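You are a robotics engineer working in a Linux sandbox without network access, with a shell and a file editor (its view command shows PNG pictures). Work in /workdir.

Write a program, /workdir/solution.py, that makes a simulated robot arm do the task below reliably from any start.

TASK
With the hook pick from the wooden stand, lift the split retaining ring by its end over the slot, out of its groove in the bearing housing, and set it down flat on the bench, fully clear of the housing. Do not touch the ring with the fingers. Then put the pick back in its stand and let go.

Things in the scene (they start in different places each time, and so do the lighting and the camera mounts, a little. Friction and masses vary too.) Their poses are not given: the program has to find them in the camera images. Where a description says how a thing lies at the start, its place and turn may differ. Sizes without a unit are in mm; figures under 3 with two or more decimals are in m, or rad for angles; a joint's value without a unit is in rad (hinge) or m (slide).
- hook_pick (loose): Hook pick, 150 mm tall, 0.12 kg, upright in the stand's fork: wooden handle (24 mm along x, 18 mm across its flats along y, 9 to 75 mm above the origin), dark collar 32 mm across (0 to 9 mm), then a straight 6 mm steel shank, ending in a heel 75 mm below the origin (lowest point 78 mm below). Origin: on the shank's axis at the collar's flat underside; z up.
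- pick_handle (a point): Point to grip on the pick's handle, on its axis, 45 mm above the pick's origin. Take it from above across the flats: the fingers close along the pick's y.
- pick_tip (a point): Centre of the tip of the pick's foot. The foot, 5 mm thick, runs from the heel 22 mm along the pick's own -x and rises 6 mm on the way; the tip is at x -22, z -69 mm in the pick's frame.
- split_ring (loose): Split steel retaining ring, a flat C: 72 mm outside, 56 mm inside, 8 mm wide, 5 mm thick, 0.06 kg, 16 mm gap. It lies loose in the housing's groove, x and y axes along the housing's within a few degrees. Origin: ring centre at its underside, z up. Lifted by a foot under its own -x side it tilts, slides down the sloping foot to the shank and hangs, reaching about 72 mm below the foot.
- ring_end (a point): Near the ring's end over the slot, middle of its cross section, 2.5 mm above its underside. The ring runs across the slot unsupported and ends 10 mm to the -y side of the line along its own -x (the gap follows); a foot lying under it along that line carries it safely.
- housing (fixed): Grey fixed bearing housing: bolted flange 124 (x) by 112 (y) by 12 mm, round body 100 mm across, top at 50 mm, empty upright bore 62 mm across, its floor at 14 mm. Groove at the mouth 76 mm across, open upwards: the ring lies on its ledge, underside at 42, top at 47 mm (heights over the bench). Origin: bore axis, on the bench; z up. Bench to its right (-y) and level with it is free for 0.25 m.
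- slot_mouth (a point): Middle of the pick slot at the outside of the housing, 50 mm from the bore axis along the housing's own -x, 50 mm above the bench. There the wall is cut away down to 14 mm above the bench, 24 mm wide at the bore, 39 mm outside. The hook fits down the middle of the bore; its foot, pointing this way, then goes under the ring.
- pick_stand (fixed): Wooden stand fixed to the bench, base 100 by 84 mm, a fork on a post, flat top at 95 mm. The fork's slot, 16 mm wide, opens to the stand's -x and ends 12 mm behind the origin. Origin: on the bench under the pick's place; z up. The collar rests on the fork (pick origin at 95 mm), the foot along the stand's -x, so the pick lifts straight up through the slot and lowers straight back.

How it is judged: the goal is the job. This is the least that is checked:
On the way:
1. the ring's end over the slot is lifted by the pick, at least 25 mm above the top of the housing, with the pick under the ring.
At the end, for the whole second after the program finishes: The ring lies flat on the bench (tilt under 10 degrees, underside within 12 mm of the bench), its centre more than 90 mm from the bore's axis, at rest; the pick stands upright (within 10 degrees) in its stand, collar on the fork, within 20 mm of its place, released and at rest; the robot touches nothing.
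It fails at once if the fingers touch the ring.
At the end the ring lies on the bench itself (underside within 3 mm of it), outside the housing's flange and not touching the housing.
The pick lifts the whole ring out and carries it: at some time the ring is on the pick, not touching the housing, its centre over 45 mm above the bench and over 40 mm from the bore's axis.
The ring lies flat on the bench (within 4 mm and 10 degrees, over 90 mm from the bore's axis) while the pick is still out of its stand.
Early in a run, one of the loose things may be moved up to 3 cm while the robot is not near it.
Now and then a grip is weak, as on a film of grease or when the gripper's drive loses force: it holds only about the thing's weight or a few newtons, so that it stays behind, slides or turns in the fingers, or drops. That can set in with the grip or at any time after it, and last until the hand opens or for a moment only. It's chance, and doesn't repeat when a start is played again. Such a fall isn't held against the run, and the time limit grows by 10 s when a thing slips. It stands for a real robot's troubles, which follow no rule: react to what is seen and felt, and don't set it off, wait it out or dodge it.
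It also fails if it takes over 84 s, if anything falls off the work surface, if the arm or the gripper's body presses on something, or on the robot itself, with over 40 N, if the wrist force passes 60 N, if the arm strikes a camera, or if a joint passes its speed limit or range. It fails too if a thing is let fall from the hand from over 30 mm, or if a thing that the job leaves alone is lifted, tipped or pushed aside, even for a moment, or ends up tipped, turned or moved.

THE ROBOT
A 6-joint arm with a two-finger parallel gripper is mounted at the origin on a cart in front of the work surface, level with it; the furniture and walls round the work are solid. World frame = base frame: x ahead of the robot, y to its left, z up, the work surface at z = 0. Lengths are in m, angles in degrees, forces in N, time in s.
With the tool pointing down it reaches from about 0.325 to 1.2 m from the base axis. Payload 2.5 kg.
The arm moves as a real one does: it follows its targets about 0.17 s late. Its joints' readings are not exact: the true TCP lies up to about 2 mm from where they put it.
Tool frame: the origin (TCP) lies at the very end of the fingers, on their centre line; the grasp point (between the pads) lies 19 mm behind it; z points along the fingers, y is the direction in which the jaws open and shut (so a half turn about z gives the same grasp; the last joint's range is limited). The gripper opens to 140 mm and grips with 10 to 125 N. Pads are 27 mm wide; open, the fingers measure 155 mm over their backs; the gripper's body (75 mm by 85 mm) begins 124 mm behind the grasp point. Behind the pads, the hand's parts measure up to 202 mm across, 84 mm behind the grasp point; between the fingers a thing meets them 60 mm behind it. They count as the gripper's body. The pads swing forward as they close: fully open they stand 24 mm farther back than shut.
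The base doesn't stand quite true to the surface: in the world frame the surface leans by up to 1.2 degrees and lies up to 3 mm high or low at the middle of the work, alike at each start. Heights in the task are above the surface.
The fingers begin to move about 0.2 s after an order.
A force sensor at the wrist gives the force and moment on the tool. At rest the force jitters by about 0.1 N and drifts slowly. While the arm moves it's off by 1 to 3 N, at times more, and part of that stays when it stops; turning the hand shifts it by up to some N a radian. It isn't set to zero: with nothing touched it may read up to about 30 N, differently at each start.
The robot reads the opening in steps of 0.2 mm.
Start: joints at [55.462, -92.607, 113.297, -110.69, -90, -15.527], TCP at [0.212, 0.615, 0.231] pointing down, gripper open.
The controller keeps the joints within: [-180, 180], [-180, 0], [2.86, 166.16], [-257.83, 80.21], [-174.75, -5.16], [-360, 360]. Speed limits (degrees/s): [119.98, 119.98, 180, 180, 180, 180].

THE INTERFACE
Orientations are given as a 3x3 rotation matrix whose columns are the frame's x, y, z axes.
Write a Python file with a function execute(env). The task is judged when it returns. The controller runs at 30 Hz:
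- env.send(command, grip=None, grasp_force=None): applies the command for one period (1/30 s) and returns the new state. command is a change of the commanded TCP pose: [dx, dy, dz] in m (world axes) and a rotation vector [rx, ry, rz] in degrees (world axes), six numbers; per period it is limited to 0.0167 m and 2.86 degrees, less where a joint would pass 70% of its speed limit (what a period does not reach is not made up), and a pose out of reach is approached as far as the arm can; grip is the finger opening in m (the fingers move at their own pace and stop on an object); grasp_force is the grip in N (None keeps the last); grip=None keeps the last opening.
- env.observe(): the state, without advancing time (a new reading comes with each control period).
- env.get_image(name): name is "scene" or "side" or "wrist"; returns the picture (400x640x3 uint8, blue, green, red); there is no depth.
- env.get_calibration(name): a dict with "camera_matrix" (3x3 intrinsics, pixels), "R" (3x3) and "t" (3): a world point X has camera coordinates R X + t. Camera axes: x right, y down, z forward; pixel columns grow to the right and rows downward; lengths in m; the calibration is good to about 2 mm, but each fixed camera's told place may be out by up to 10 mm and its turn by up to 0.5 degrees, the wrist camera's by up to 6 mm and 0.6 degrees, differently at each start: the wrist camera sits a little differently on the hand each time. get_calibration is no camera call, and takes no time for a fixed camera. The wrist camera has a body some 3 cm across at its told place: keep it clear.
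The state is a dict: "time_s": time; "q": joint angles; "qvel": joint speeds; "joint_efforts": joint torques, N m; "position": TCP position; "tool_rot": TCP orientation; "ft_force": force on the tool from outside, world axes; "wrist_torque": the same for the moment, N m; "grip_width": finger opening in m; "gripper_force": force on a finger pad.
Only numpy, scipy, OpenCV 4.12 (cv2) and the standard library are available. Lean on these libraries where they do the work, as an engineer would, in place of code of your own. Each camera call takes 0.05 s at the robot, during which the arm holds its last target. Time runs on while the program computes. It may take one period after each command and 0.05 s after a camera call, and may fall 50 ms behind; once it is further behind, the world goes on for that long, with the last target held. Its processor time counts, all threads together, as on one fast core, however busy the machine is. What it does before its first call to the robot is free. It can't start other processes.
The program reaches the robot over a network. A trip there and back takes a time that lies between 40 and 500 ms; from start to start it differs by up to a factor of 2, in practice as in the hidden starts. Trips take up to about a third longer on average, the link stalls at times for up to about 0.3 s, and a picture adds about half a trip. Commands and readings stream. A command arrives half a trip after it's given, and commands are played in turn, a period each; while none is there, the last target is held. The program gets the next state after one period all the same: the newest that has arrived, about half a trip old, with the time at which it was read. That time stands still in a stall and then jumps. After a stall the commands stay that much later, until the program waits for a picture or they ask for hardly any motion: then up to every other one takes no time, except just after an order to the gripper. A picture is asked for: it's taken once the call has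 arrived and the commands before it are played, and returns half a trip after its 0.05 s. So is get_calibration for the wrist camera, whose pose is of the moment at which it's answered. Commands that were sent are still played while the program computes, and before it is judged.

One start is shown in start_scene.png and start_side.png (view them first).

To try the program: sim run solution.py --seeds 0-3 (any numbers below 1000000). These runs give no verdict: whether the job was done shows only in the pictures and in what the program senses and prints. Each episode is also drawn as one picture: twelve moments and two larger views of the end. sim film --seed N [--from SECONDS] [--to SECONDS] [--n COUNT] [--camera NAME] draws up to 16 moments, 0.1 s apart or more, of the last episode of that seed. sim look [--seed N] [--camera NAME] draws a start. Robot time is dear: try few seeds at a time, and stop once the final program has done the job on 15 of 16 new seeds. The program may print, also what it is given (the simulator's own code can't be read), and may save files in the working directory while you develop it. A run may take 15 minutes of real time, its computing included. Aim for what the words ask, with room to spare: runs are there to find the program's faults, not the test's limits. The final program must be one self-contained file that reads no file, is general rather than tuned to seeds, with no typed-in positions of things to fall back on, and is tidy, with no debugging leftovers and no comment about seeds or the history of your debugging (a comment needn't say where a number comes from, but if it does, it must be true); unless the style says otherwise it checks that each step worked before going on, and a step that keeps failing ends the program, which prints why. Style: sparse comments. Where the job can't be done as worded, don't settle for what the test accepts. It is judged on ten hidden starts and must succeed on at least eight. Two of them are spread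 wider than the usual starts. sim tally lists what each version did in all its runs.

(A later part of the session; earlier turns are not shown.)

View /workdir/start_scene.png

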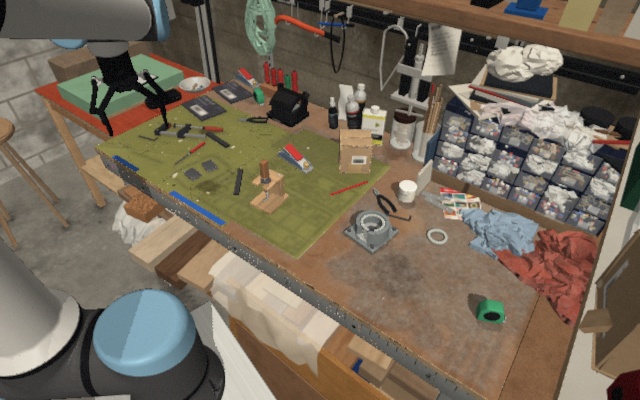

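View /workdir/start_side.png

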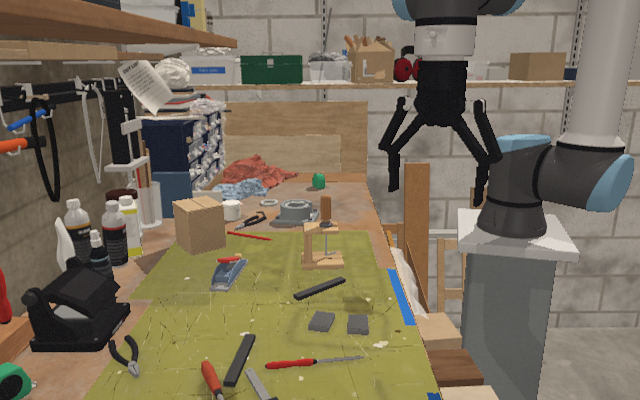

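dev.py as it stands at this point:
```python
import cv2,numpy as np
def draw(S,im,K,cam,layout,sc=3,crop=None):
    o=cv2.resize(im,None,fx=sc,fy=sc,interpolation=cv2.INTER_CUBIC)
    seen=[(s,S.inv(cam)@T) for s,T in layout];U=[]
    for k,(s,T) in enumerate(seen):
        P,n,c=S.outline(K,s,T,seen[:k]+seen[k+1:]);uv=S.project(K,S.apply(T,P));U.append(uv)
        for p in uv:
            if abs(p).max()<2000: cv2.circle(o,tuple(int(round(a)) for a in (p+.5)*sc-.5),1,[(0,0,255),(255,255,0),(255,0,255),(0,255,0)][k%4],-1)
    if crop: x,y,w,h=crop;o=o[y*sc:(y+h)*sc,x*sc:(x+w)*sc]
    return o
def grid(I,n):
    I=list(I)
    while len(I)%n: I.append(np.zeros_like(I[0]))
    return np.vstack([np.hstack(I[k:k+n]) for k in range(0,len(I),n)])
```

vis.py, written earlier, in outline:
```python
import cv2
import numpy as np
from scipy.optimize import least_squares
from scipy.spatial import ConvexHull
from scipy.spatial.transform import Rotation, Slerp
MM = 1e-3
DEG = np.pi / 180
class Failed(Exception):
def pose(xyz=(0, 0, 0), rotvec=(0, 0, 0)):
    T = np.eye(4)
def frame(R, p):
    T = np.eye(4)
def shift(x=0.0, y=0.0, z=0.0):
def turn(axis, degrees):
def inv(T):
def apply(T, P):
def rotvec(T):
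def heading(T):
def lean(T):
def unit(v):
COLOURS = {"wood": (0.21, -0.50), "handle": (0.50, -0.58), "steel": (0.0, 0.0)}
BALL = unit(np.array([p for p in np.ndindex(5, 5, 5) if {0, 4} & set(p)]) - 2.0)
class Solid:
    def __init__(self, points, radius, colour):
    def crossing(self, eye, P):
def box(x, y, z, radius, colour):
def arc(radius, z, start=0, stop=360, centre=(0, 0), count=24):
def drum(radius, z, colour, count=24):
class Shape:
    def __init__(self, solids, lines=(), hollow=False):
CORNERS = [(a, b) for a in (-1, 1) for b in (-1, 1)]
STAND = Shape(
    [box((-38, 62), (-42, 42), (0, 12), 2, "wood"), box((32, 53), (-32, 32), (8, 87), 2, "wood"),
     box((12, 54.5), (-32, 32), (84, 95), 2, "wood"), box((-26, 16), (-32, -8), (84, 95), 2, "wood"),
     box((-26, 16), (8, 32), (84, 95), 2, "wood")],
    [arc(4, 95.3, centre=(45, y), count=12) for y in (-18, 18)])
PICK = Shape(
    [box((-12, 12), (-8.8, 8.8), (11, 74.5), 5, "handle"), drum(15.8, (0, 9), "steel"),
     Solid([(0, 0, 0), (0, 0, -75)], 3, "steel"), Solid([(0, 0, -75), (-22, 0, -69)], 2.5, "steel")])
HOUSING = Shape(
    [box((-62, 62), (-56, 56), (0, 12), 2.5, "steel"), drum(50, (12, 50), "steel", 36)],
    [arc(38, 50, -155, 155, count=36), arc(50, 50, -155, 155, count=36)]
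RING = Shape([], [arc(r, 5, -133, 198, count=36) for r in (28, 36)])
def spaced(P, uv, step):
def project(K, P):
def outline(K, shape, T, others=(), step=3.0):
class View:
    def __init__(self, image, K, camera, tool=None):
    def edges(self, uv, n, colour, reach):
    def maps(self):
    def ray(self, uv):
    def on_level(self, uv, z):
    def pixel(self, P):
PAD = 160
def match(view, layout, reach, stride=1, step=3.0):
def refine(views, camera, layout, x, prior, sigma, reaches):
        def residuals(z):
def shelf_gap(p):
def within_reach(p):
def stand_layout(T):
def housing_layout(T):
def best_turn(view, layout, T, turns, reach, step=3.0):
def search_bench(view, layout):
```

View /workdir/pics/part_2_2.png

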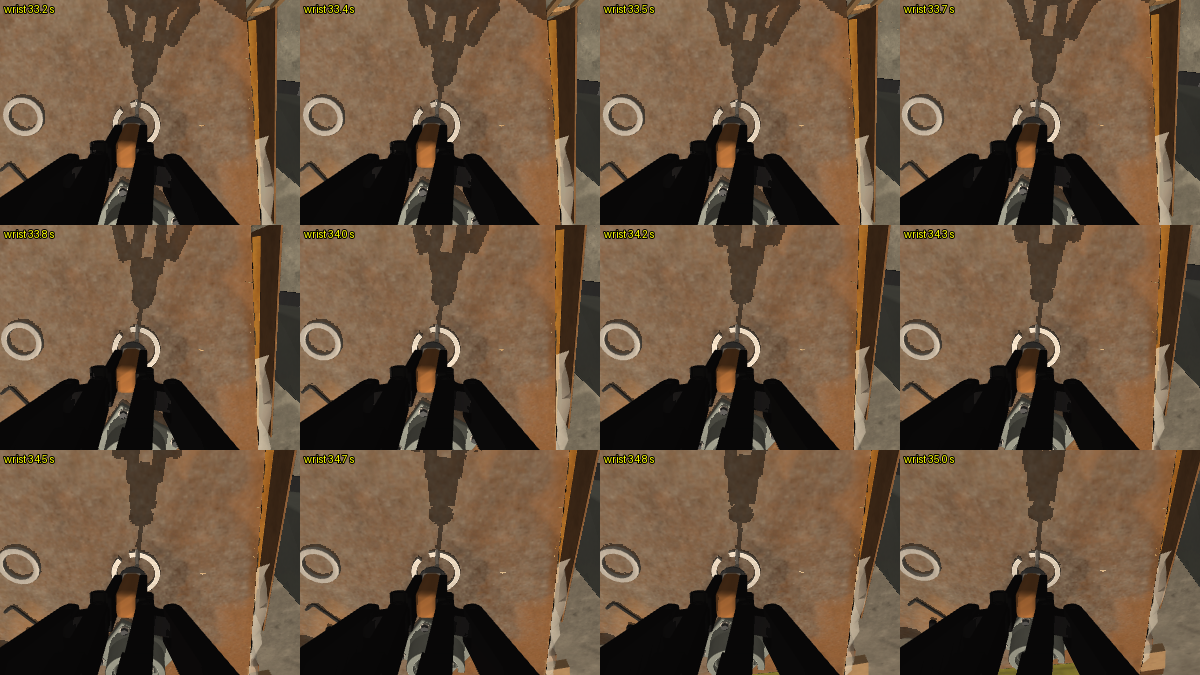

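```bash
cd /workdir; sim film --seed 2 --from 30.9 --to 32.4 --n 16 --camera wrist; sim film --seed 3 --from 27.9 --to 29.4 --n 16 --camera wrist; python3 -c "
import cv2,numpy as np,pickle
from dev import *
I=[]
for f in ('part_3_2','part_4_3'):
  a=cv2.imread(f'pics/{f}.png')
  I+=[cv2.resize(a[225*r+65:225*r+135,300*c+100:300*c+180],None,fx=3,fy=3,interpolation=cv2.INTER_CUBIC) for r in range(4) for c in range(4)]
cv2.imwrite('m.png',grid(I,8))
I=[]
for f in (4,3):
  V,_,_=pickle.load(open(f'd/r{f}.pkl','rb'));I+=[cv2.resize(V[k]['im'][140:300,220:360],None,fx=3,fy=3,interpolation=cv2.INTER_CUBIC) for k in (10,11,12)]
cv2.imwrite('m2.png',grid(I,3))"
```

View /workdir/m.png

View /workdir/m2.png

```text
picture: /workdir/pics/part_3_2.png
picture: /workdir/pics/part_4_3.png
```

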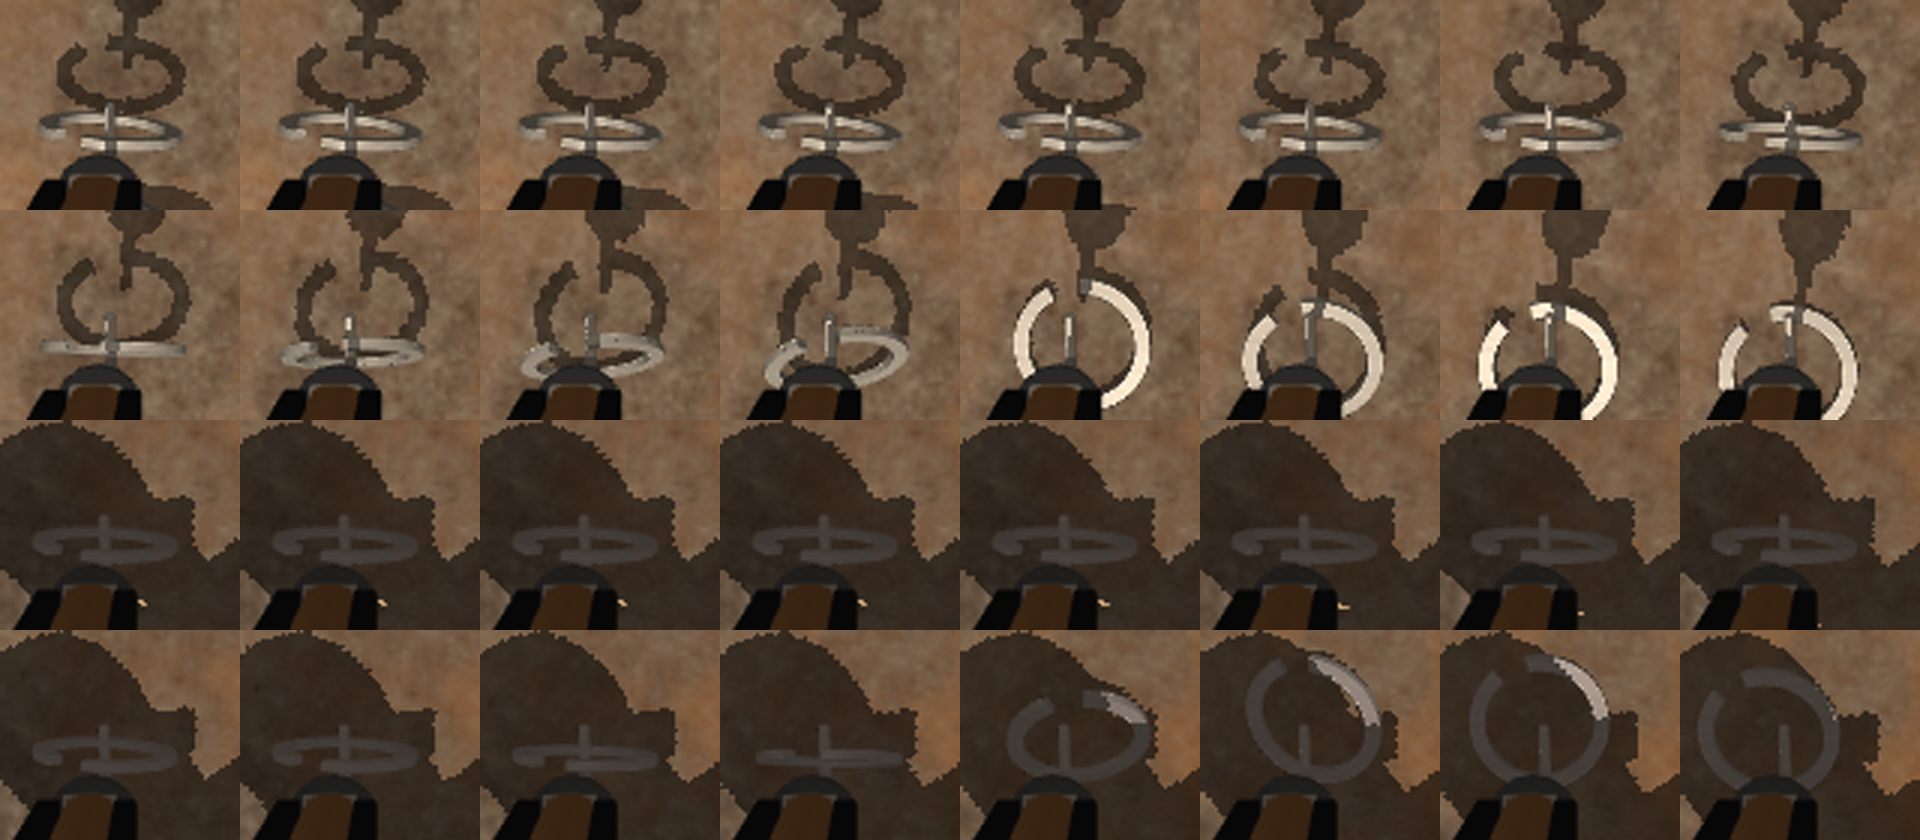

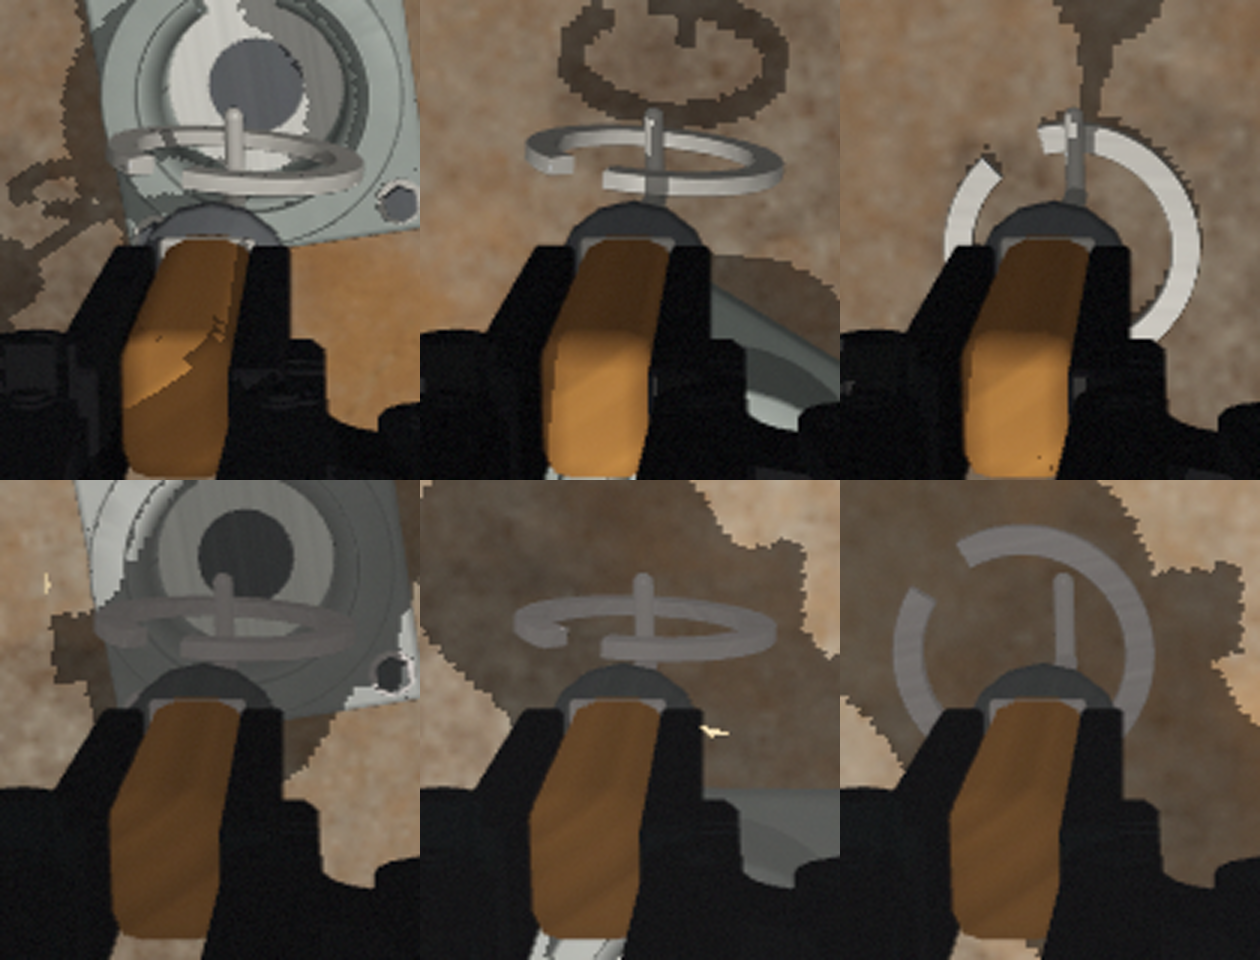

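```bash
cd /workdir; which gcc cc clang tcc; cat > rs.py <<'E'
# vectorised ring / hook / bench model (SI), penalty contacts with stick springs
import numpy as np
m=.06;g=9.81
a=np.radians(np.linspace(-133,198,2000));r=np.linspace(.028,.036,9)
A,Rr=np.meshgrid(a,r);w=Rr/Rr.sum()
P=np.stack([Rr*np.cos(A),Rr*np.sin(A),0*A],-1).reshape(-1,3);w=w.ravel();com=w@P;P=P-com
I=m*(np.eye(3)*(w@(P*P).sum(1))-(P*w[:,None]).T@P+np.diag([1,1,0])*.005**2/12);Ii=np.linalg.inv(I)
A0,A1=np.radians(-133),np.radians(198);GM=(A1+A0+2*np.pi)/2
NS=24
av=np.linspace(A0,A1,NS+1);VERT=np.array([[.036*np.cos(t),.036*np.sin(t),z] for t in av for z in(-.0025,.0025)])-com
def mv(R,v): return np.einsum('nij,n...j->n...i',R,v)
def mtv(R,v): return np.einsum('nji,n...j->n...i',R,v)
def closest(p):
    p=p+com;t=np.arctan2(p[...,1],p[...,0]);t=np.where(t<GM-2*np.pi,t+2*np.pi,t);tc=np.clip(t,A0,A1)
    rr=np.clip(np.hypot(p[...,0],p[...,1])*np.cos(t-tc),.028,.036)
    return np.stack([rr*np.cos(tc),rr*np.sin(tc),np.clip(p[...,2],-.0025,.0025)],-1)-com
def rot(v):
    th=np.linalg.norm(v,axis=1)[:,None,None]+1e-12;K=np.zeros((len(v),3,3));K[:,0,1]=-v[:,2];K[:,0,2]=v[:,1];K[:,1,2]=-v[:,0];K=(K-K.transpose(0,2,1))/th
    return np.eye(3)+np.sin(th)*K+(1-np.cos(th))*K@K
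def run(paths,muf,mub,hook,dt=4e-4):
    """paths: (N,T,4) heel x,y,z [mm], pitch [deg] at 30 Hz; hook: degrees from the ring's -x"""
    N=len(paths);R=rot(np.tile([0,np.pi/2,0],(N,1)))@rot(np.c_[0*hook,0*hook,np.radians(hook)])
    H=paths[:,0,:3]*1e-3;x=H+[-.0057,0,.0035+.0015-.028]+mv(R,np.tile(com,(N,1)));v=np.zeros((N,3));om=np.zeros((N,3))
    k=6000;c=8;sb=np.zeros((N,len(VERT),3));sf=np.zeros((N,2,3));s=np.linspace(0,1,13)
    out=[];pre=.6;n=int((pre+(paths.shape[1]-1)/30)/dt);u=np.full((N,2),.2)
    for i in range(n):
        t=max(i*dt-pre,0)*30;j=int(t);q=paths[:,j]+(t-j)*(paths[:,j+1]-paths[:,j]);qd=(paths[:,j+1]-paths[:,j])*30*(t>0)
        H=q[:,:3]*1e-3;p=-np.radians(q[:,3]);cp,sp=np.cos(p),np.sin(p)
        D=np.stack([np.c_[-.022*cp+.006*sp,0*p,.022*sp+.006*cp],np.c_[.075*sp,0*p,.075*cp]],1)
        Hl=mtv(R,H-x)[:,None];Dl=mtv(R,D)
        if i%10==0:
            C=Hl[:,:,None]+Dl[:,:,None]*(s*np.array([[1],[.4]]))[None,:,:,None];d=np.linalg.norm(C-closest(C),axis=-1);u0=(s*np.array([[1],[.4]]))[np.arange(2),d.argmin(2)]
            C=Hl+Dl*u[...,None];u=np.where(np.linalg.norm(C-closest(C),axis=-1)<d.min(2),u,u0)
        for _ in range(2): u=np.clip(((closest(Hl+Dl*u[...,None])-Hl)*Dl).sum(-1)/(Dl*Dl).sum(-1),0,1)
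        C=Hl+Dl*u[...,None];Q=closest(C);nn=Q-C;d=np.linalg.norm(nn,axis=-1);nn=mv(R,nn/(d[...,None]+1e-9));rq=mv(R,Q)
        vp=qd[:,None,:3]*1e-3+np.cross(np.c_[0*p,-np.radians(qd[:,3]),0*p][:,None],D*u[...,None])
        def contact(pen,nn,rq,vp,st,mu,k,c):
            vr=v[:,None]+np.cross(om[:,None],rq)-vp;vn=(vr*nn).sum(-1);fn=np.maximum(k*pen-c*vn,0)*(pen>0)
            vt=vr-vn[...,None]*nn;st=st+vt*dt;st-=(st*nn).sum(-1,keepdims=True)*nn;f=-k*st-c*vt
            sc=np.minimum(1,mu[:,None]*fn/(np.linalg.norm(f,axis=-1)+1e-12))[...,None];f=f*sc+fn[...,None]*nn
            return f.sum(1),np.cross(rq,f).sum(1),st*sc,fn
        F1,T1,sf,fn=contact(np.array([.0025,.003])-d,nn,rq,vp,sf,muf,k,c)
        rv=np.einsum('nij,kj->nki',R,VERT);pen=-(x[:,None,2]+rv[...,2])
        F2,T2,sb,_=contact(pen,np.array([0,0,1.]),rv,0,sb,mub,k,2.5)
        v+=dt*((F1+F2)/m+[0,0,-g]);ob=mtv(R,om);om+=dt*mv(R,(mtv(R,T1+T2)-np.cross(ob,ob@I))@Ii)
        if i*dt<pre: v*=1-20*dt;om*=1-20*dt
        x=x+v*dt;R=rot(om*dt)@R
        if i%25==0 and t>0:
            Cf=C[:,0]+com;ang=np.arctan2(Cf[:,1],Cf[:,0])%(2*np.pi)
            out.append(np.c_[np.degrees(np.arccos(R[:,2,2].clip(-1,1))),(A1-ang)*28,u[:,0]*22,np.linalg.norm(om,axis=1),(x-mv(R,np.tile(com,(N,1))))*1000,H[:,2]*1000,fn[:,0]])
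    return np.array(out).transpose(1,0,2)
def path(start,legs,T,ease=.4):
    K=[np.array(start,float)];ts=[0]
    for *p,v in legs:
        p=np.array(p,float);ts.append(ts[-1]+max(np.linalg.norm(p[:3]-K[-1][:3])/v,abs(p[3]-K[-1][3])/25));K.append(p)
    t=np.arange(int(T*30)+int(ease*30))/30-ease;P=np.array([np.interp(t,ts,c) for c in np.array(K).T]);w=np.hanning(int(ease*30)+2)[1:-1]
    P=np.array([np.convolve(c,w/w.sum(),'valid') for c in P]).T
    for i in range(1,len(P)): P[i]=P[i-1]+.25*(P[i]-P[i-1])
    return P
def study(S,T,muf=(.12,.2,.35),mub=(.5,.9),hook=(4,10),dz=(0,)):
    import itertools
    C=list(itertools.product(muf,mub,hook,dz));Ps=[];
    for n,(st,legs) in S.items(): Ps+=[path(st,legs,T)+[0,0,c[3],0] for c in C]
    c=np.array(C*len(S));o=run(np.array(Ps),c[:,0],c[:,1],c[:,2]);o=o.reshape(len(S),len(C),*o.shape[1:])
    return o
def report(S,o):
    for n,a in zip(S,o):
        ok=a[:,-1,0]>12
        print(n,'held %d/%d'%(ok.sum(),len(ok)),'min margin',' '.join('%4.1f'%b[:,1].min() if k else ' -- ' for b,k in zip(a,ok)),'max s %.0f'%(a[ok][:,:,2].max() if ok.any() else 0),'end',a[ok][:,-1,4:6].mean(0).round() if ok.any() else '',flush=True)
E
cat > r1.py <<'E'
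from rs import *
import multiprocessing as mp
S={}
for pit in (0,-20):
 for v in (30,85):
  for y in (20,0,-20,-45):
    S[f'p{pit} v{v} y{y}']=((0,0,66,pit),[(-40,y,56,pit,v),(-62,y*1.3,41,pit,v),(-72,y*1.4,26,pit,50)])
def f(k):
    s={n:S[n] for n in k};report(s,study(s,4.2 if 'v30' in k[0] else 2.4))
K=list(S);mp.Pool(4).map(f,[K[i:i+4] for i in range(0,len(K),4)])
E
time OMP_NUM_THREADS=1 python3 r1.py
```

```text
p0 v85 y20 held 6/12 min margin  7.6  --   8.2  --  10.8  --  10.8  --  10.8  --  10.8  --  max s 19 end [-65.  20.]
p0 v85 y0 held 6/12 min margin  9.7  --   9.4  --   9.8  --   9.5  --  10.0  --   9.9  --  max s 21 end [-66.  -1.]
p0 v85 y-20 held 5/12 min margin  1.3  --   1.6  --   0.8  --   1.0  --  -0.4  --   --   --  max s 20 end [-65. -19.]
p0 v85 y-45 held 0/12 min margin  --   --   --   --   --   --   --   --   --   --   --   --  max s 0 end 
p-20 v85 y20 held 4/12 min margin  --   --   --   --   --  -78.0  --  -77.1  --  -78.1  --  -77.0 max s 22 end [-14.  48.]
p-20 v85 y0 held 0/12 min margin  --   --   --   --   --   --   --   --   --   --   --   --  max s 0 end 
p-20 v85 y-20 held 0/12 min margin  --   --   --   --   --   --   --   --   --   --   --   --  max s 0 end 
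p-20 v85 y-45 held 1/12 min margin  --   --   --   --   --   --   --   --   --   --   --  -0.2 max s 22 end [-74. -45.]
p0 v30 y20 held 6/12 min margin 10.8  --  10.8  --  10.8  --  10.8  --  10.8  --  10.8  --  max s 19 end [-66.  19.]
p0 v30 y0 held 6/12 min margin  9.8  --   9.3  --   9.4  --   8.8  --   9.8  --   9.2  --  max s 21 end [-66.  -1.]
p0 v30 y-20 held 5/12 min margin  --   --   2.2  --   2.9  --   1.8  --   3.4  --   2.3  --  max s 19 end [-65. -19.]
p0 v30 y-45 held 6/12 min margin  --   1.4  --   1.6  --   2.1  --   2.4  --   1.8  --   2.0 max s 22 end [-66. -46.]
p-20 v30 y20 held 6/12 min margin -78.9  --  -79.1  --  -15.2  --  -5.5  --  -76.2  --  -76.6  --  max s 22 end [-44.  31.]
p-20 v30 y0 held 7/12 min margin  --   5.6  --   5.4  0.5  --   0.2  4.4  6.1  --   6.1  --  max s 22 end [-68.   3.]
p-20 v30 y-20 held 5/12 min margin  3.4  --   1.4  --   3.4  --   2.1  --   --   --   1.5  --  max s 22 end [-67. -21.]
p-20 v30 y-45 held 6/12 min margin  0.6  1.6  --   --   --   3.5  --   3.7  --   4.6  --   4.9 max s 22 end [-67. -49.]
which: no gcc in (/usr/local/sbin:/usr/local/bin:/usr/sbin:/usr/bin:/sbin:/bin)
which: no cc in (/usr/local/sbin:/usr/local/bin:/usr/sbin:/usr/bin:/sbin:/bin)
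which: no clang in (/usr/local/sbin:/usr/local/bin:/usr/sbin:/usr/bin:/sbin:/bin)
which: no tcc in (/usr/local/sbin:/usr/local/bin:/usr/sbin:/usr/bin:/sbin:/bin)

real	0m11.811s
user	0m37.725s
sys	0m0.056s
```

```bash
cd /workdir; cat > r2.py <<'E'
from rs import *
np.set_printoptions(precision=1,suppress=True,linewidth=170)
S={'a':((0,0,66,0),[(-40,0,56,0,85),(-62,0,41,0,85),(-72,0,26,0,50)])}
o=study(S,1.6,muf=(.2,),mub=(.5,))[0]
print(np.c_[o[0],o[1]][30::4])
E
python3 r2.py
```

```text
[[ 90.   10.8   8.6   0.   -9.7  -1.5  41.7  65.    0.6  90.1  13.8   8.6   0.   -9.7  -1.7  41.7  65.    0.6]
 [ 90.1  10.8   8.6   0.  -11.7  -1.5  41.2  64.5   0.6  90.1  13.8   8.6   0.  -11.7  -1.7  41.2  64.5   0.6]
 [ 90.1  10.8   8.6   0.  -14.   -1.4  40.6  63.9   0.6  90.1  13.8   8.6   0.  -14.1  -1.6  40.6  63.9   0.6]
 [ 90.2  10.8   8.6   0.1 -16.7  -1.4  39.9  63.3   0.6  90.2  13.8   8.6   0.1 -16.7  -1.6  40.   63.3   0.6]
 [ 90.2  10.8   8.6   0.  -19.5  -1.4  39.2  62.5   0.6  90.2  13.8   8.6   0.  -19.5  -1.6  39.3  62.5   0.6]
 [ 90.2  10.8   8.6   0.  -22.5  -1.4  38.5  61.8   0.6  90.2  13.8   8.6   0.  -22.5  -1.6  38.5  61.8   0.6]
 [ 90.2  10.8   8.6   0.  -25.5  -1.4  37.7  61.    0.6  90.2  13.8   8.6   0.  -25.6  -1.6  37.7  61.    0.6]
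 [ 90.2  10.8   8.6   0.  -28.7  -1.4  36.9  60.2   0.6  90.2  13.8   8.6   0.  -28.7  -1.6  36.9  60.2   0.6]
 [ 90.2  10.8   8.6   0.  -31.8  -1.4  36.1  59.4   0.6  90.2  13.8   8.6   0.  -31.9  -1.6  36.1  59.4   0.6]
 [ 88.5  11.    8.9   1.2 -34.2  -1.5  35.7  58.5   0.   87.9  13.3   8.9   1.2 -33.9  -1.3  35.9  58.5   0. ]
 [ 85.7  11.4   9.    1.3 -36.   -1.7  35.8  57.4   0.   85.2  11.3   9.    1.6 -35.6  -0.3  35.9  57.4   0. ]
 [ 82.7  10.9   9.5   1.5 -37.9  -1.4  35.7  56.3   0.   82.1   7.2   9.4   2.3 -37.5   1.9  35.7  56.3   0. ]
 [ 78.6  10.   11.    2.2 -40.4  -1.   35.5  54.9   0.   77.9   2.6  10.9   2.8 -40.    4.3  35.6  54.9   0. ]
 [ 72.2   9.9  14.5   3.6 -44.3  -1.   34.7  53.5   0.   71.1  -1.2  14.4   4.2 -44.1   6.6  34.8  53.5   0. ]
 [ 67.6  10.   16.8   1.5 -47.7  -1.   34.   51.9   0.   59.9  -4.4  22.    7.1 -50.9   9.3  32.1  51.9   0. ]
 [ 64.2  10.   17.4   1.4 -49.7  -0.9  33.2  50.2   0.1  40.6 -11.3  22.   11.4 -60.9  11.6  25.3  50.2   0. ]
 [ 61.   10.   17.7   1.3 -51.5  -0.9  32.4  48.5   0.2  11.3 -63.    0.   23.7 -71.8  12.6   9.4  48.5   0. ]
 [ 58.   10.   18.    1.3 -53.2  -0.9  31.6  46.7   0.2  22.3  83.4   0.   13.5 -72.9   7.4  15.9  46.7   0. ]
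 [ 55.2   9.9  18.2   1.2 -54.7  -0.9  30.7  45.    0.2  37.9  10.2  22.    7.1 -68.6   2.5  24.   45.    0. ]
 [ 52.5   9.9  18.3   1.1 -56.1  -0.9  29.9  43.2   0.2  39.9  11.   22.    5.5 -67.3  -0.   25.   43.2   0. ]
 [ 50.1   9.9  18.4   1.  -57.4  -0.8  29.   41.5   0.2  28.7  11.2  22.    9.7 -70.8  -1.7  19.4  41.5   0. ]
 [ 47.7   9.9  18.6   1.  -58.5  -0.8  28.1  39.7   0.2   5.7 -76.3   0.   24.6 -75.5  -4.3   5.8  39.7   0. ]
 [ 45.6   9.9  18.7   0.9 -59.6  -0.8  27.2  38.    0.2  20.3  29.5  22.    9.3 -74.   -7.3  14.8  38.    0. ]
 [ 43.5   9.8  18.9   0.9 -60.6  -0.8  26.4  36.3   0.2  27.   28.6  22.    5.1 -71.2  -9.8  18.5  36.3   0. ]
 [ 41.5   9.8  19.    0.8 -61.4  -0.8  25.5  34.7   0.2  18.   32.2  22.    9.2 -71.7 -12.8  13.4  34.7   0. ]
 [ 39.7   9.8  19.1   0.8 -62.2  -0.8  24.7  33.1   0.2   6.3  74.8   0.   14.  -72.2 -15.5   6.3  33.1   0. ]
 [ 38.    9.8  19.2   0.7 -63.   -0.8  23.9  31.6   0.2  18.5  41.1  22.    5.1 -69.6 -16.9  13.8  31.6   0. ]
 [ 36.5   9.8  19.2   0.6 -63.6  -0.8  23.2  30.3   0.2  15.1  46.8  16.6   7.1 -68.1 -18.9  11.7  30.3   0. ]
 [ 35.3   9.8  19.2   0.5 -64.   -0.8  22.7  29.2   0.2   4.3  71.7   0.   12.  -67.3 -20.9   5.1  29.2   0. ]
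 [ 34.3   9.8  19.2   0.3 -64.4  -0.8  22.2  28.3   0.3  13.2  57.4   8.7   3.7 -65.2 -21.4  10.6  28.3   0. ]
 [ 33.6   9.8  19.2   0.2 -64.7  -0.8  21.8  27.7   0.3   5.5  72.2   0.    9.6 -63.5 -22.6   5.9  27.7   0. ]
 [ 33.1   9.8  19.2   0.2 -64.9  -0.8  21.6  27.2   0.3   8.   69.4   0.    4.1 -62.3 -22.8   7.5  27.2   0. ]
 [ 32.7   9.8  19.2   0.1 -65.   -0.8  21.4  26.8   0.3   4.7  72.    0.    6.9 -60.8 -23.    5.4  26.8   0. ]]
```

```bash
cd /workdir; cat > r1.py <<'E'
from rs import *
import multiprocessing as mp
S={}
for pit in (0,-10,8):
 for sl in (.04,.08,.14):
  for v in (60,140):
   for y in (0,.25,.5):
    L=7/sl;S[f'p{pit} sl{sl} v{v} y{y}']=((0,0,62.5+(pit<0)*1.,pit),[(-L,y*L,55.5,pit,v),(-L-25,y*(L+20),48,pit,v),(-L-45,y*(L+30),34,pit,60)])
def f(k):
    s={n:S[n] for n in k};_,sl,v,_=k[0].split();T=(7/float(sl[2:])*1.12+30)/float(v[1:])+1.3
    o=study(s,T,muf=(.15,.35),mub=(.45,.9),hook=(4,7,10,13))
    for n,a in zip(s,o):
        ok=a[:,-1,0]>30
        print(n,'held %d/%d'%(ok.sum(),len(ok)),'margin',np.sort(a[ok][:,:,1].min(1))[:4].round(1),'max s %.0f'%(a[ok][:,:,2].max() if ok.any() else 0),flush=True)
K=list(S);mp.Pool(4).map(f,[K[i:i+3] for i in range(0,len(K),3)])
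E
time OMP_NUM_THREADS=1 python3 r1.py | sort
```

```text
p-10 sl0.04 v140 y0 held 16/16 margin [ 9.4 10.2 10.4 10.4] max s 9
p-10 sl0.04 v140 y0.25 held 16/16 margin [ 9.7 10.1 10.2 10.4] max s 9
p-10 sl0.04 v140 y0.5 held 16/16 margin [7.7 7.9 9.3 9.5] max s 9
p-10 sl0.04 v60 y0 held 16/16 margin [10.2 10.2 10.5 10.5] max s 9
p-10 sl0.04 v60 y0.25 held 16/16 margin [ 9.5  9.5 10.  10.1] max s 9
p-10 sl0.04 v60 y0.5 held 16/16 margin [8.2 8.3 9.8 9.9] max s 9
p-10 sl0.08 v140 y0 held 16/16 margin [1.2 1.5 3.  3.7] max s 10
p-10 sl0.08 v140 y0.25 held 16/16 margin [1.  1.8 2.5 2.5] max s 10
p-10 sl0.08 v140 y0.5 held 15/16 margin [0.5 0.5 4.4 5.6] max s 9
p-10 sl0.08 v60 y0 held 13/16 margin [1.  1.1 1.7 3.3] max s 9
p-10 sl0.08 v60 y0.25 held 12/16 margin [0.8 1.1 1.2 1.5] max s 9
p-10 sl0.08 v60 y0.5 held 14/16 margin [1.3 3.2 6.9 9. ] max s 9
p-10 sl0.14 v140 y0 held 12/16 margin [-0.1  2.2  3.3  3.4] max s 12
p-10 sl0.14 v140 y0.25 held 12/16 margin [1.4 2.4 2.5 2.8] max s 12
p-10 sl0.14 v140 y0.5 held 10/16 margin [1.7 2.5 2.8 3.7] max s 12
p-10 sl0.14 v60 y0 held 8/16 margin [1.  5.5 7.1 7.3] max s 11
p-10 sl0.14 v60 y0.25 held 8/16 margin [10.2 10.4 10.5 10.5] max s 11
p-10 sl0.14 v60 y0.5 held 8/16 margin [10.5 10.5 10.6 10.6] max s 10
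p0 sl0.04 v140 y0 held 16/16 margin [10.5 10.5 10.7 10.7] max s 9
p0 sl0.04 v140 y0.25 held 16/16 margin [10.2 10.4 10.6 10.7] max s 9
p0 sl0.04 v140 y0.5 held 16/16 margin [ 8.3  8.7 10.4 10.5] max s 9
p0 sl0.04 v60 y0 held 16/16 margin [10.4 10.5 10.7 10.7] max s 9
p0 sl0.04 v60 y0.25 held 16/16 margin [10.2 10.5 10.6 10.6] max s 9
p0 sl0.04 v60 y0.5 held 16/16 margin [ 8.7  8.9 10.4 10.5] max s 9
p0 sl0.08 v140 y0 held 16/16 margin [7.3 7.4 7.8 8.6] max s 9
p0 sl0.08 v140 y0.25 held 16/16 margin [7.8 9.2 9.4 9.6] max s 9
p0 sl0.08 v140 y0.5 held 16/16 margin [ 8.6  9.9 10.  10. ] max s 9
p0 sl0.08 v60 y0 held 16/16 margin [4.5 4.6 4.6 4.7] max s 9
p0 sl0.08 v60 y0.25 held 16/16 margin [5.  5.4 7.7 8.8] max s 9
p0 sl0.08 v60 y0.5 held 16/16 margin [ 8.4 10.4 10.8 10.8] max s 9
p0 sl0.14 v140 y0 held 16/16 margin [3.8 3.9 4.1 4.2] max s 11
p0 sl0.14 v140 y0.25 held 16/16 margin [3.5 3.7 5.  5.5] max s 11
p0 sl0.14 v140 y0.5 held 16/16 margin [2.9 3.3 3.9 4. ] max s 11
p0 sl0.14 v60 y0 held 10/16 margin [2.5 2.5 3.4 3.5] max s 10
p0 sl0.14 v60 y0.25 held 8/16 margin [2.5 2.7 3.5 3.9] max s 11
p0 sl0.14 v60 y0.5 held 6/16 margin [ 5.3  6.3 10.8 10.8] max s 11
p8 sl0.04 v140 y0 held 16/16 margin [ 9.7  9.8  9.8 10. ] max s 13
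p8 sl0.04 v140 y0.25 held 16/16 margin [ 8.9  9.3 10.6 10.6] max s 13
p8 sl0.04 v140 y0.5 held 16/16 margin [7.6 7.8 8.  8.4] max s 13
p8 sl0.04 v60 y0 held 16/16 margin [8.3 9.2 9.3 9.5] max s 13
p8 sl0.04 v60 y0.25 held 16/16 margin [ 8.7  8.9  9.7 10. ] max s 13
p8 sl0.04 v60 y0.5 held 16/16 margin [6.  6.1 6.3 7.5] max s 13
p8 sl0.08 v140 y0 held 15/16 margin [0.8 1.5 2.1 5.9] max s 15
p8 sl0.08 v140 y0.25 held 16/16 margin [1.4 1.6 3.6 4.8] max s 15
p8 sl0.08 v140 y0.5 held 16/16 margin [1.1 2.6 3.6 4.7] max s 15
p8 sl0.08 v60 y0 held 6/16 margin [10.  10.  10.1 10.1] max s 13
p8 sl0.08 v60 y0.25 held 8/16 margin [10.1 10.1 10.8 10.8] max s 13
p8 sl0.08 v60 y0.5 held 13/16 margin [ 7.   7.6  9.  10.3] max s 13
p8 sl0.14 v140 y0 held 15/16 margin [0.7 2.5 3.2 3.3] max s 16
p8 sl0.14 v140 y0.25 held 16/16 margin [1.2 1.7 3.3 4. ] max s 16
p8 sl0.14 v140 y0.5 held 16/16 margin [1.6 3.  3.6 3.7] max s 16
p8 sl0.14 v60 y0 held 6/16 margin [9.5 9.5 9.7 9.8] max s 16
p8 sl0.14 v60 y0.25 held 6/16 margin [10.1 10.1 10.8 10.8] max s 15
p8 sl0.14 v60 y0.5 held 6/16 margin [10.1 10.1 10.8 10.8] max s 14

real	0m45.286s
user	2m39.153s
sys	0m0.089s
```

```bash
cd /workdir; cat > r3.py <<'E'
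from rs import *
import multiprocessing as mp
S={}
for pit,z in ((0,5),(12,5),(20,7),(27,9.5)):
    S[f'p{pit}']=((0,0,63,0),[(-95,0,55.5,0,140),(-120,0,48,0,110),(-140,0,34,0,60),(-148,0,18,0,50),(-148,0,z,pit,40),(-118,0,z,pit,50)])
def f(n):
    o=study({n:S[n]},5,muf=(.15,.35,.6),mub=(.3,.45,.9),hook=(4,10))[0]
    print(n,'tilt',o[:,-1,0].round(),'x',o[:,-1,4].round(),'y',o[:,-1,5].round(),flush=True)
mp.Pool(4).map(f,list(S))
E
OMP_NUM_THREADS=1 python3 r3.py; cat > t8.py <<'E'
import pickle,time,vis as S
from vis import *
from dev import *
np.set_printoptions(precision=2,suppress=True,linewidth=170)
def fk(q,p):
    T=turn('z',180)
    for a,d,l,al in zip(q,[p[0],0,0,p[3],p[4],p[5]],[0,-p[1],-p[2],0,0,0],[90,0,0,90,-90,0]): T=T@turn('z',a)@shift(l,0,d)@turn('x',al)
    return T
V,L=pickle.load(open('d/p1.pkl','rb'));L=L[::20]
r=least_squares(lambda p:np.concatenate([fk(s['q'],p)[:3,3]-s['position'] for s in L]),[180,612,571,174,120,350]);print(r.x,abs(r.fun).max(),fk(L[5]['q'],r.x)[:3,:3].T@L[5]['tool_rot'])
I=[]
for f in (2,3,4):
    V,L,J=pickle.load(open(f'd/r{f}.pkl','rb'))
    for k in range(6,13):
        v=View(V[k]['im'],J['K'],J['mount'],np.eye(4));print(np.percentile(V[k]['im'][330:,350:420].max(2),[50,95]),end=' ')
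        lay=lambda x:[(PICK,inv(J['hold'])@shift(z=45)@pose(x[:3],x[3:])@shift(z=-45))]
        t=time.time();x,sup=refine([v],lambda x,v:v.camera,lay,np.zeros(6),np.zeros(6),np.array([.001,.001,.005,.01,.05,.03]),(4,3,2))
        print(f,k,x[:3]*1000,x[3:]/DEG,sup,round(time.time()-t,3))
        im=V[k]['im'].copy();im[v.usable==0]=(90,0,0)
        I.append(draw(S,im,v.K,v.camera,lay(x),3,(230,160,90,150)))
cv2.imwrite('m.png',grid(I,7))
E
OMP_NUM_THREADS=1 python3 t8.py
```

View /workdir/m.png

```text
p27 tilt [0. 0. 0. 0. 0. 0. 0. 0. 0. 0. 0. 0. 9. 9. 0. 0. 0. 0.] x [-129. -129. -129. -129. -129. -129. -128. -128. -129. -129. -129. -129.
  -99.  -98. -130. -128. -129. -128.] y [-0. -0. -1. -0. -1. -1. -1. -0. -1. -1. -1. -1. -1. -0. -1. -0. -1. -1.]
p12 tilt [0. 0. 0. 0. 0. 0. 7. 7. 0. 0. 0. 0. 7. 7. 7. 7. 0. 0.] x [-127. -127. -129. -129. -129. -129.  -96.  -96. -127. -127. -129. -129.
  -98.  -98.  -98.  -98. -129. -127.] y [-1. -1. -1. -1. -1. -1. -1. -0. -1. -1. -1. -1. -1. -0. -1. -0. -1. -1.]
p20 tilt [0. 0. 0. 0. 0. 0. 0. 0. 0. 0. 0. 0. 8. 8. 8. 8. 0. 0.] x [-128. -128. -129. -129. -129. -129. -126. -126. -129. -128. -129. -129.
  -98.  -98.  -99.  -98. -129. -128.] y [-1. -1. -1. -1. -1. -1. -1. -0. -1. -1. -1. -1. -1. -0. -1. -0. -1. -1.]
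p0 tilt [ 9.  9.  0.  0.  0.  0.  9.  9. 10. 10.  0.  0. 10. 10. 10.  9.  0.  0.] x [ -97.  -97. -129. -128. -129. -129.  -95.  -95. -101. -101. -129. -129.
  -98.  -98.  -98.  -97. -129. -126.] y [-1. -1. -1. -0. -1. -1. -1. -0. -1. -1. -1. -1. -1. -0. -1. -1. -1.  1.]
[181.   613.   571.   174.   120.   360.42] 1.0089157287396233e-10 [[ 0.  1.  0.]
 [-1.  0.  0.]
 [ 0. -0.  1.]]
[16. 24.] 2 6 [ 0.2  -0.13 -2.89] [-0.2  -0.31 -0.53] [[0.88]] 0.012
[16. 24.] 2 7 [ 0.26 -0.16 -2.64] [-0.09 -0.14 -0.02] [[0.88]] 0.011
[18. 28.] 2 8 [-0.03 -0.07 -2.36] [-0.17 -0.36 -0.19] [[0.64]] 0.012
[18. 30.] 2 9 [-0.08 -0.04 -2.17] [-0.13 -0.45 -0.19] [[0.59]] 0.013
[17. 28.] 2 10 [ 0.02 -0.02 -2.51] [-0.09 -0.41 -0.33] [[0.6]] 0.012
[18. 24.] 2 11 [ 0.11  0.08 -2.74] [-0.06 -0.45 -0.17] [[0.77]] 0.012
[17. 24.] 2 12 [ 0.1   0.15 -2.67] [-0.03 -0.34 -0.26] [[0.79]] 0.011
[ 17. 128.] 3 6 [ 0.26  0.15 -3.22] [-0.15 -0.26 -0.06] [[1.]] 0.012
[ 17. 127.] 3 7 [ 0.32  0.17 -3.46] [-0.16 -0.2  -0.01] [[0.98]] 0.013
[ 17. 164.] 3 8 [ 0.06  0.14 -2.96] [-0.06 -0.4   0.18] [[0.82]] 0.012
[ 16. 153.] 3 9 [ 0.    0.24 -2.62] [-0.07 -0.43 -0.12] [[0.55]] 0.013
[ 17. 163.] 3 10 [ 0.04  0.28 -2.91] [ 0.03 -0.52 -0.05] [[0.57]] 0.013
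[ 22. 184.] 3 11 [ 0.12  0.3  -3.19] [ 0.01 -0.45  0.04] [[0.8]] 0.012
[ 22. 175.] 3 12 [ 0.26  0.34 -3.52] [-0.05 -0.21 -0.24] [[1.]] 0.012
[ 10. 115.] 4 6 [ 0.38 -0.2  -2.61] [-0.08 -0.6  -0.42] [[1.]] 0.011
[ 10. 115.] 4 7 [ 0.17 -0.3  -2.13] [-0.05 -0.82 -0.36] [[0.97]] 0.012
[ 12. 130.] 4 8 [ 0.19 -0.11 -2.19] [-0.07 -0.51 -0.45] [[0.85]] 0.011
[ 12. 149.] 4 9 [-0.   -0.46 -1.68] [-0.2  -1.14  0.02] [[0.56]] 0.014
[ 12. 132.] 4 10 [ 0.2   0.18 -2.02] [-0.02 -0.87 -0.04] [[0.55]] 0.013
[ 14. 145.] 4 11 [ 0.24 -0.04 -2.16] [-0.08 -0.76 -0.4 ] [[0.83]] 0.014
[ 14. 106.] 4 12 [ 0.32 -0.01 -2.15] [-0.04 -0.55 -0.24] [[0.9]] 0.011
```

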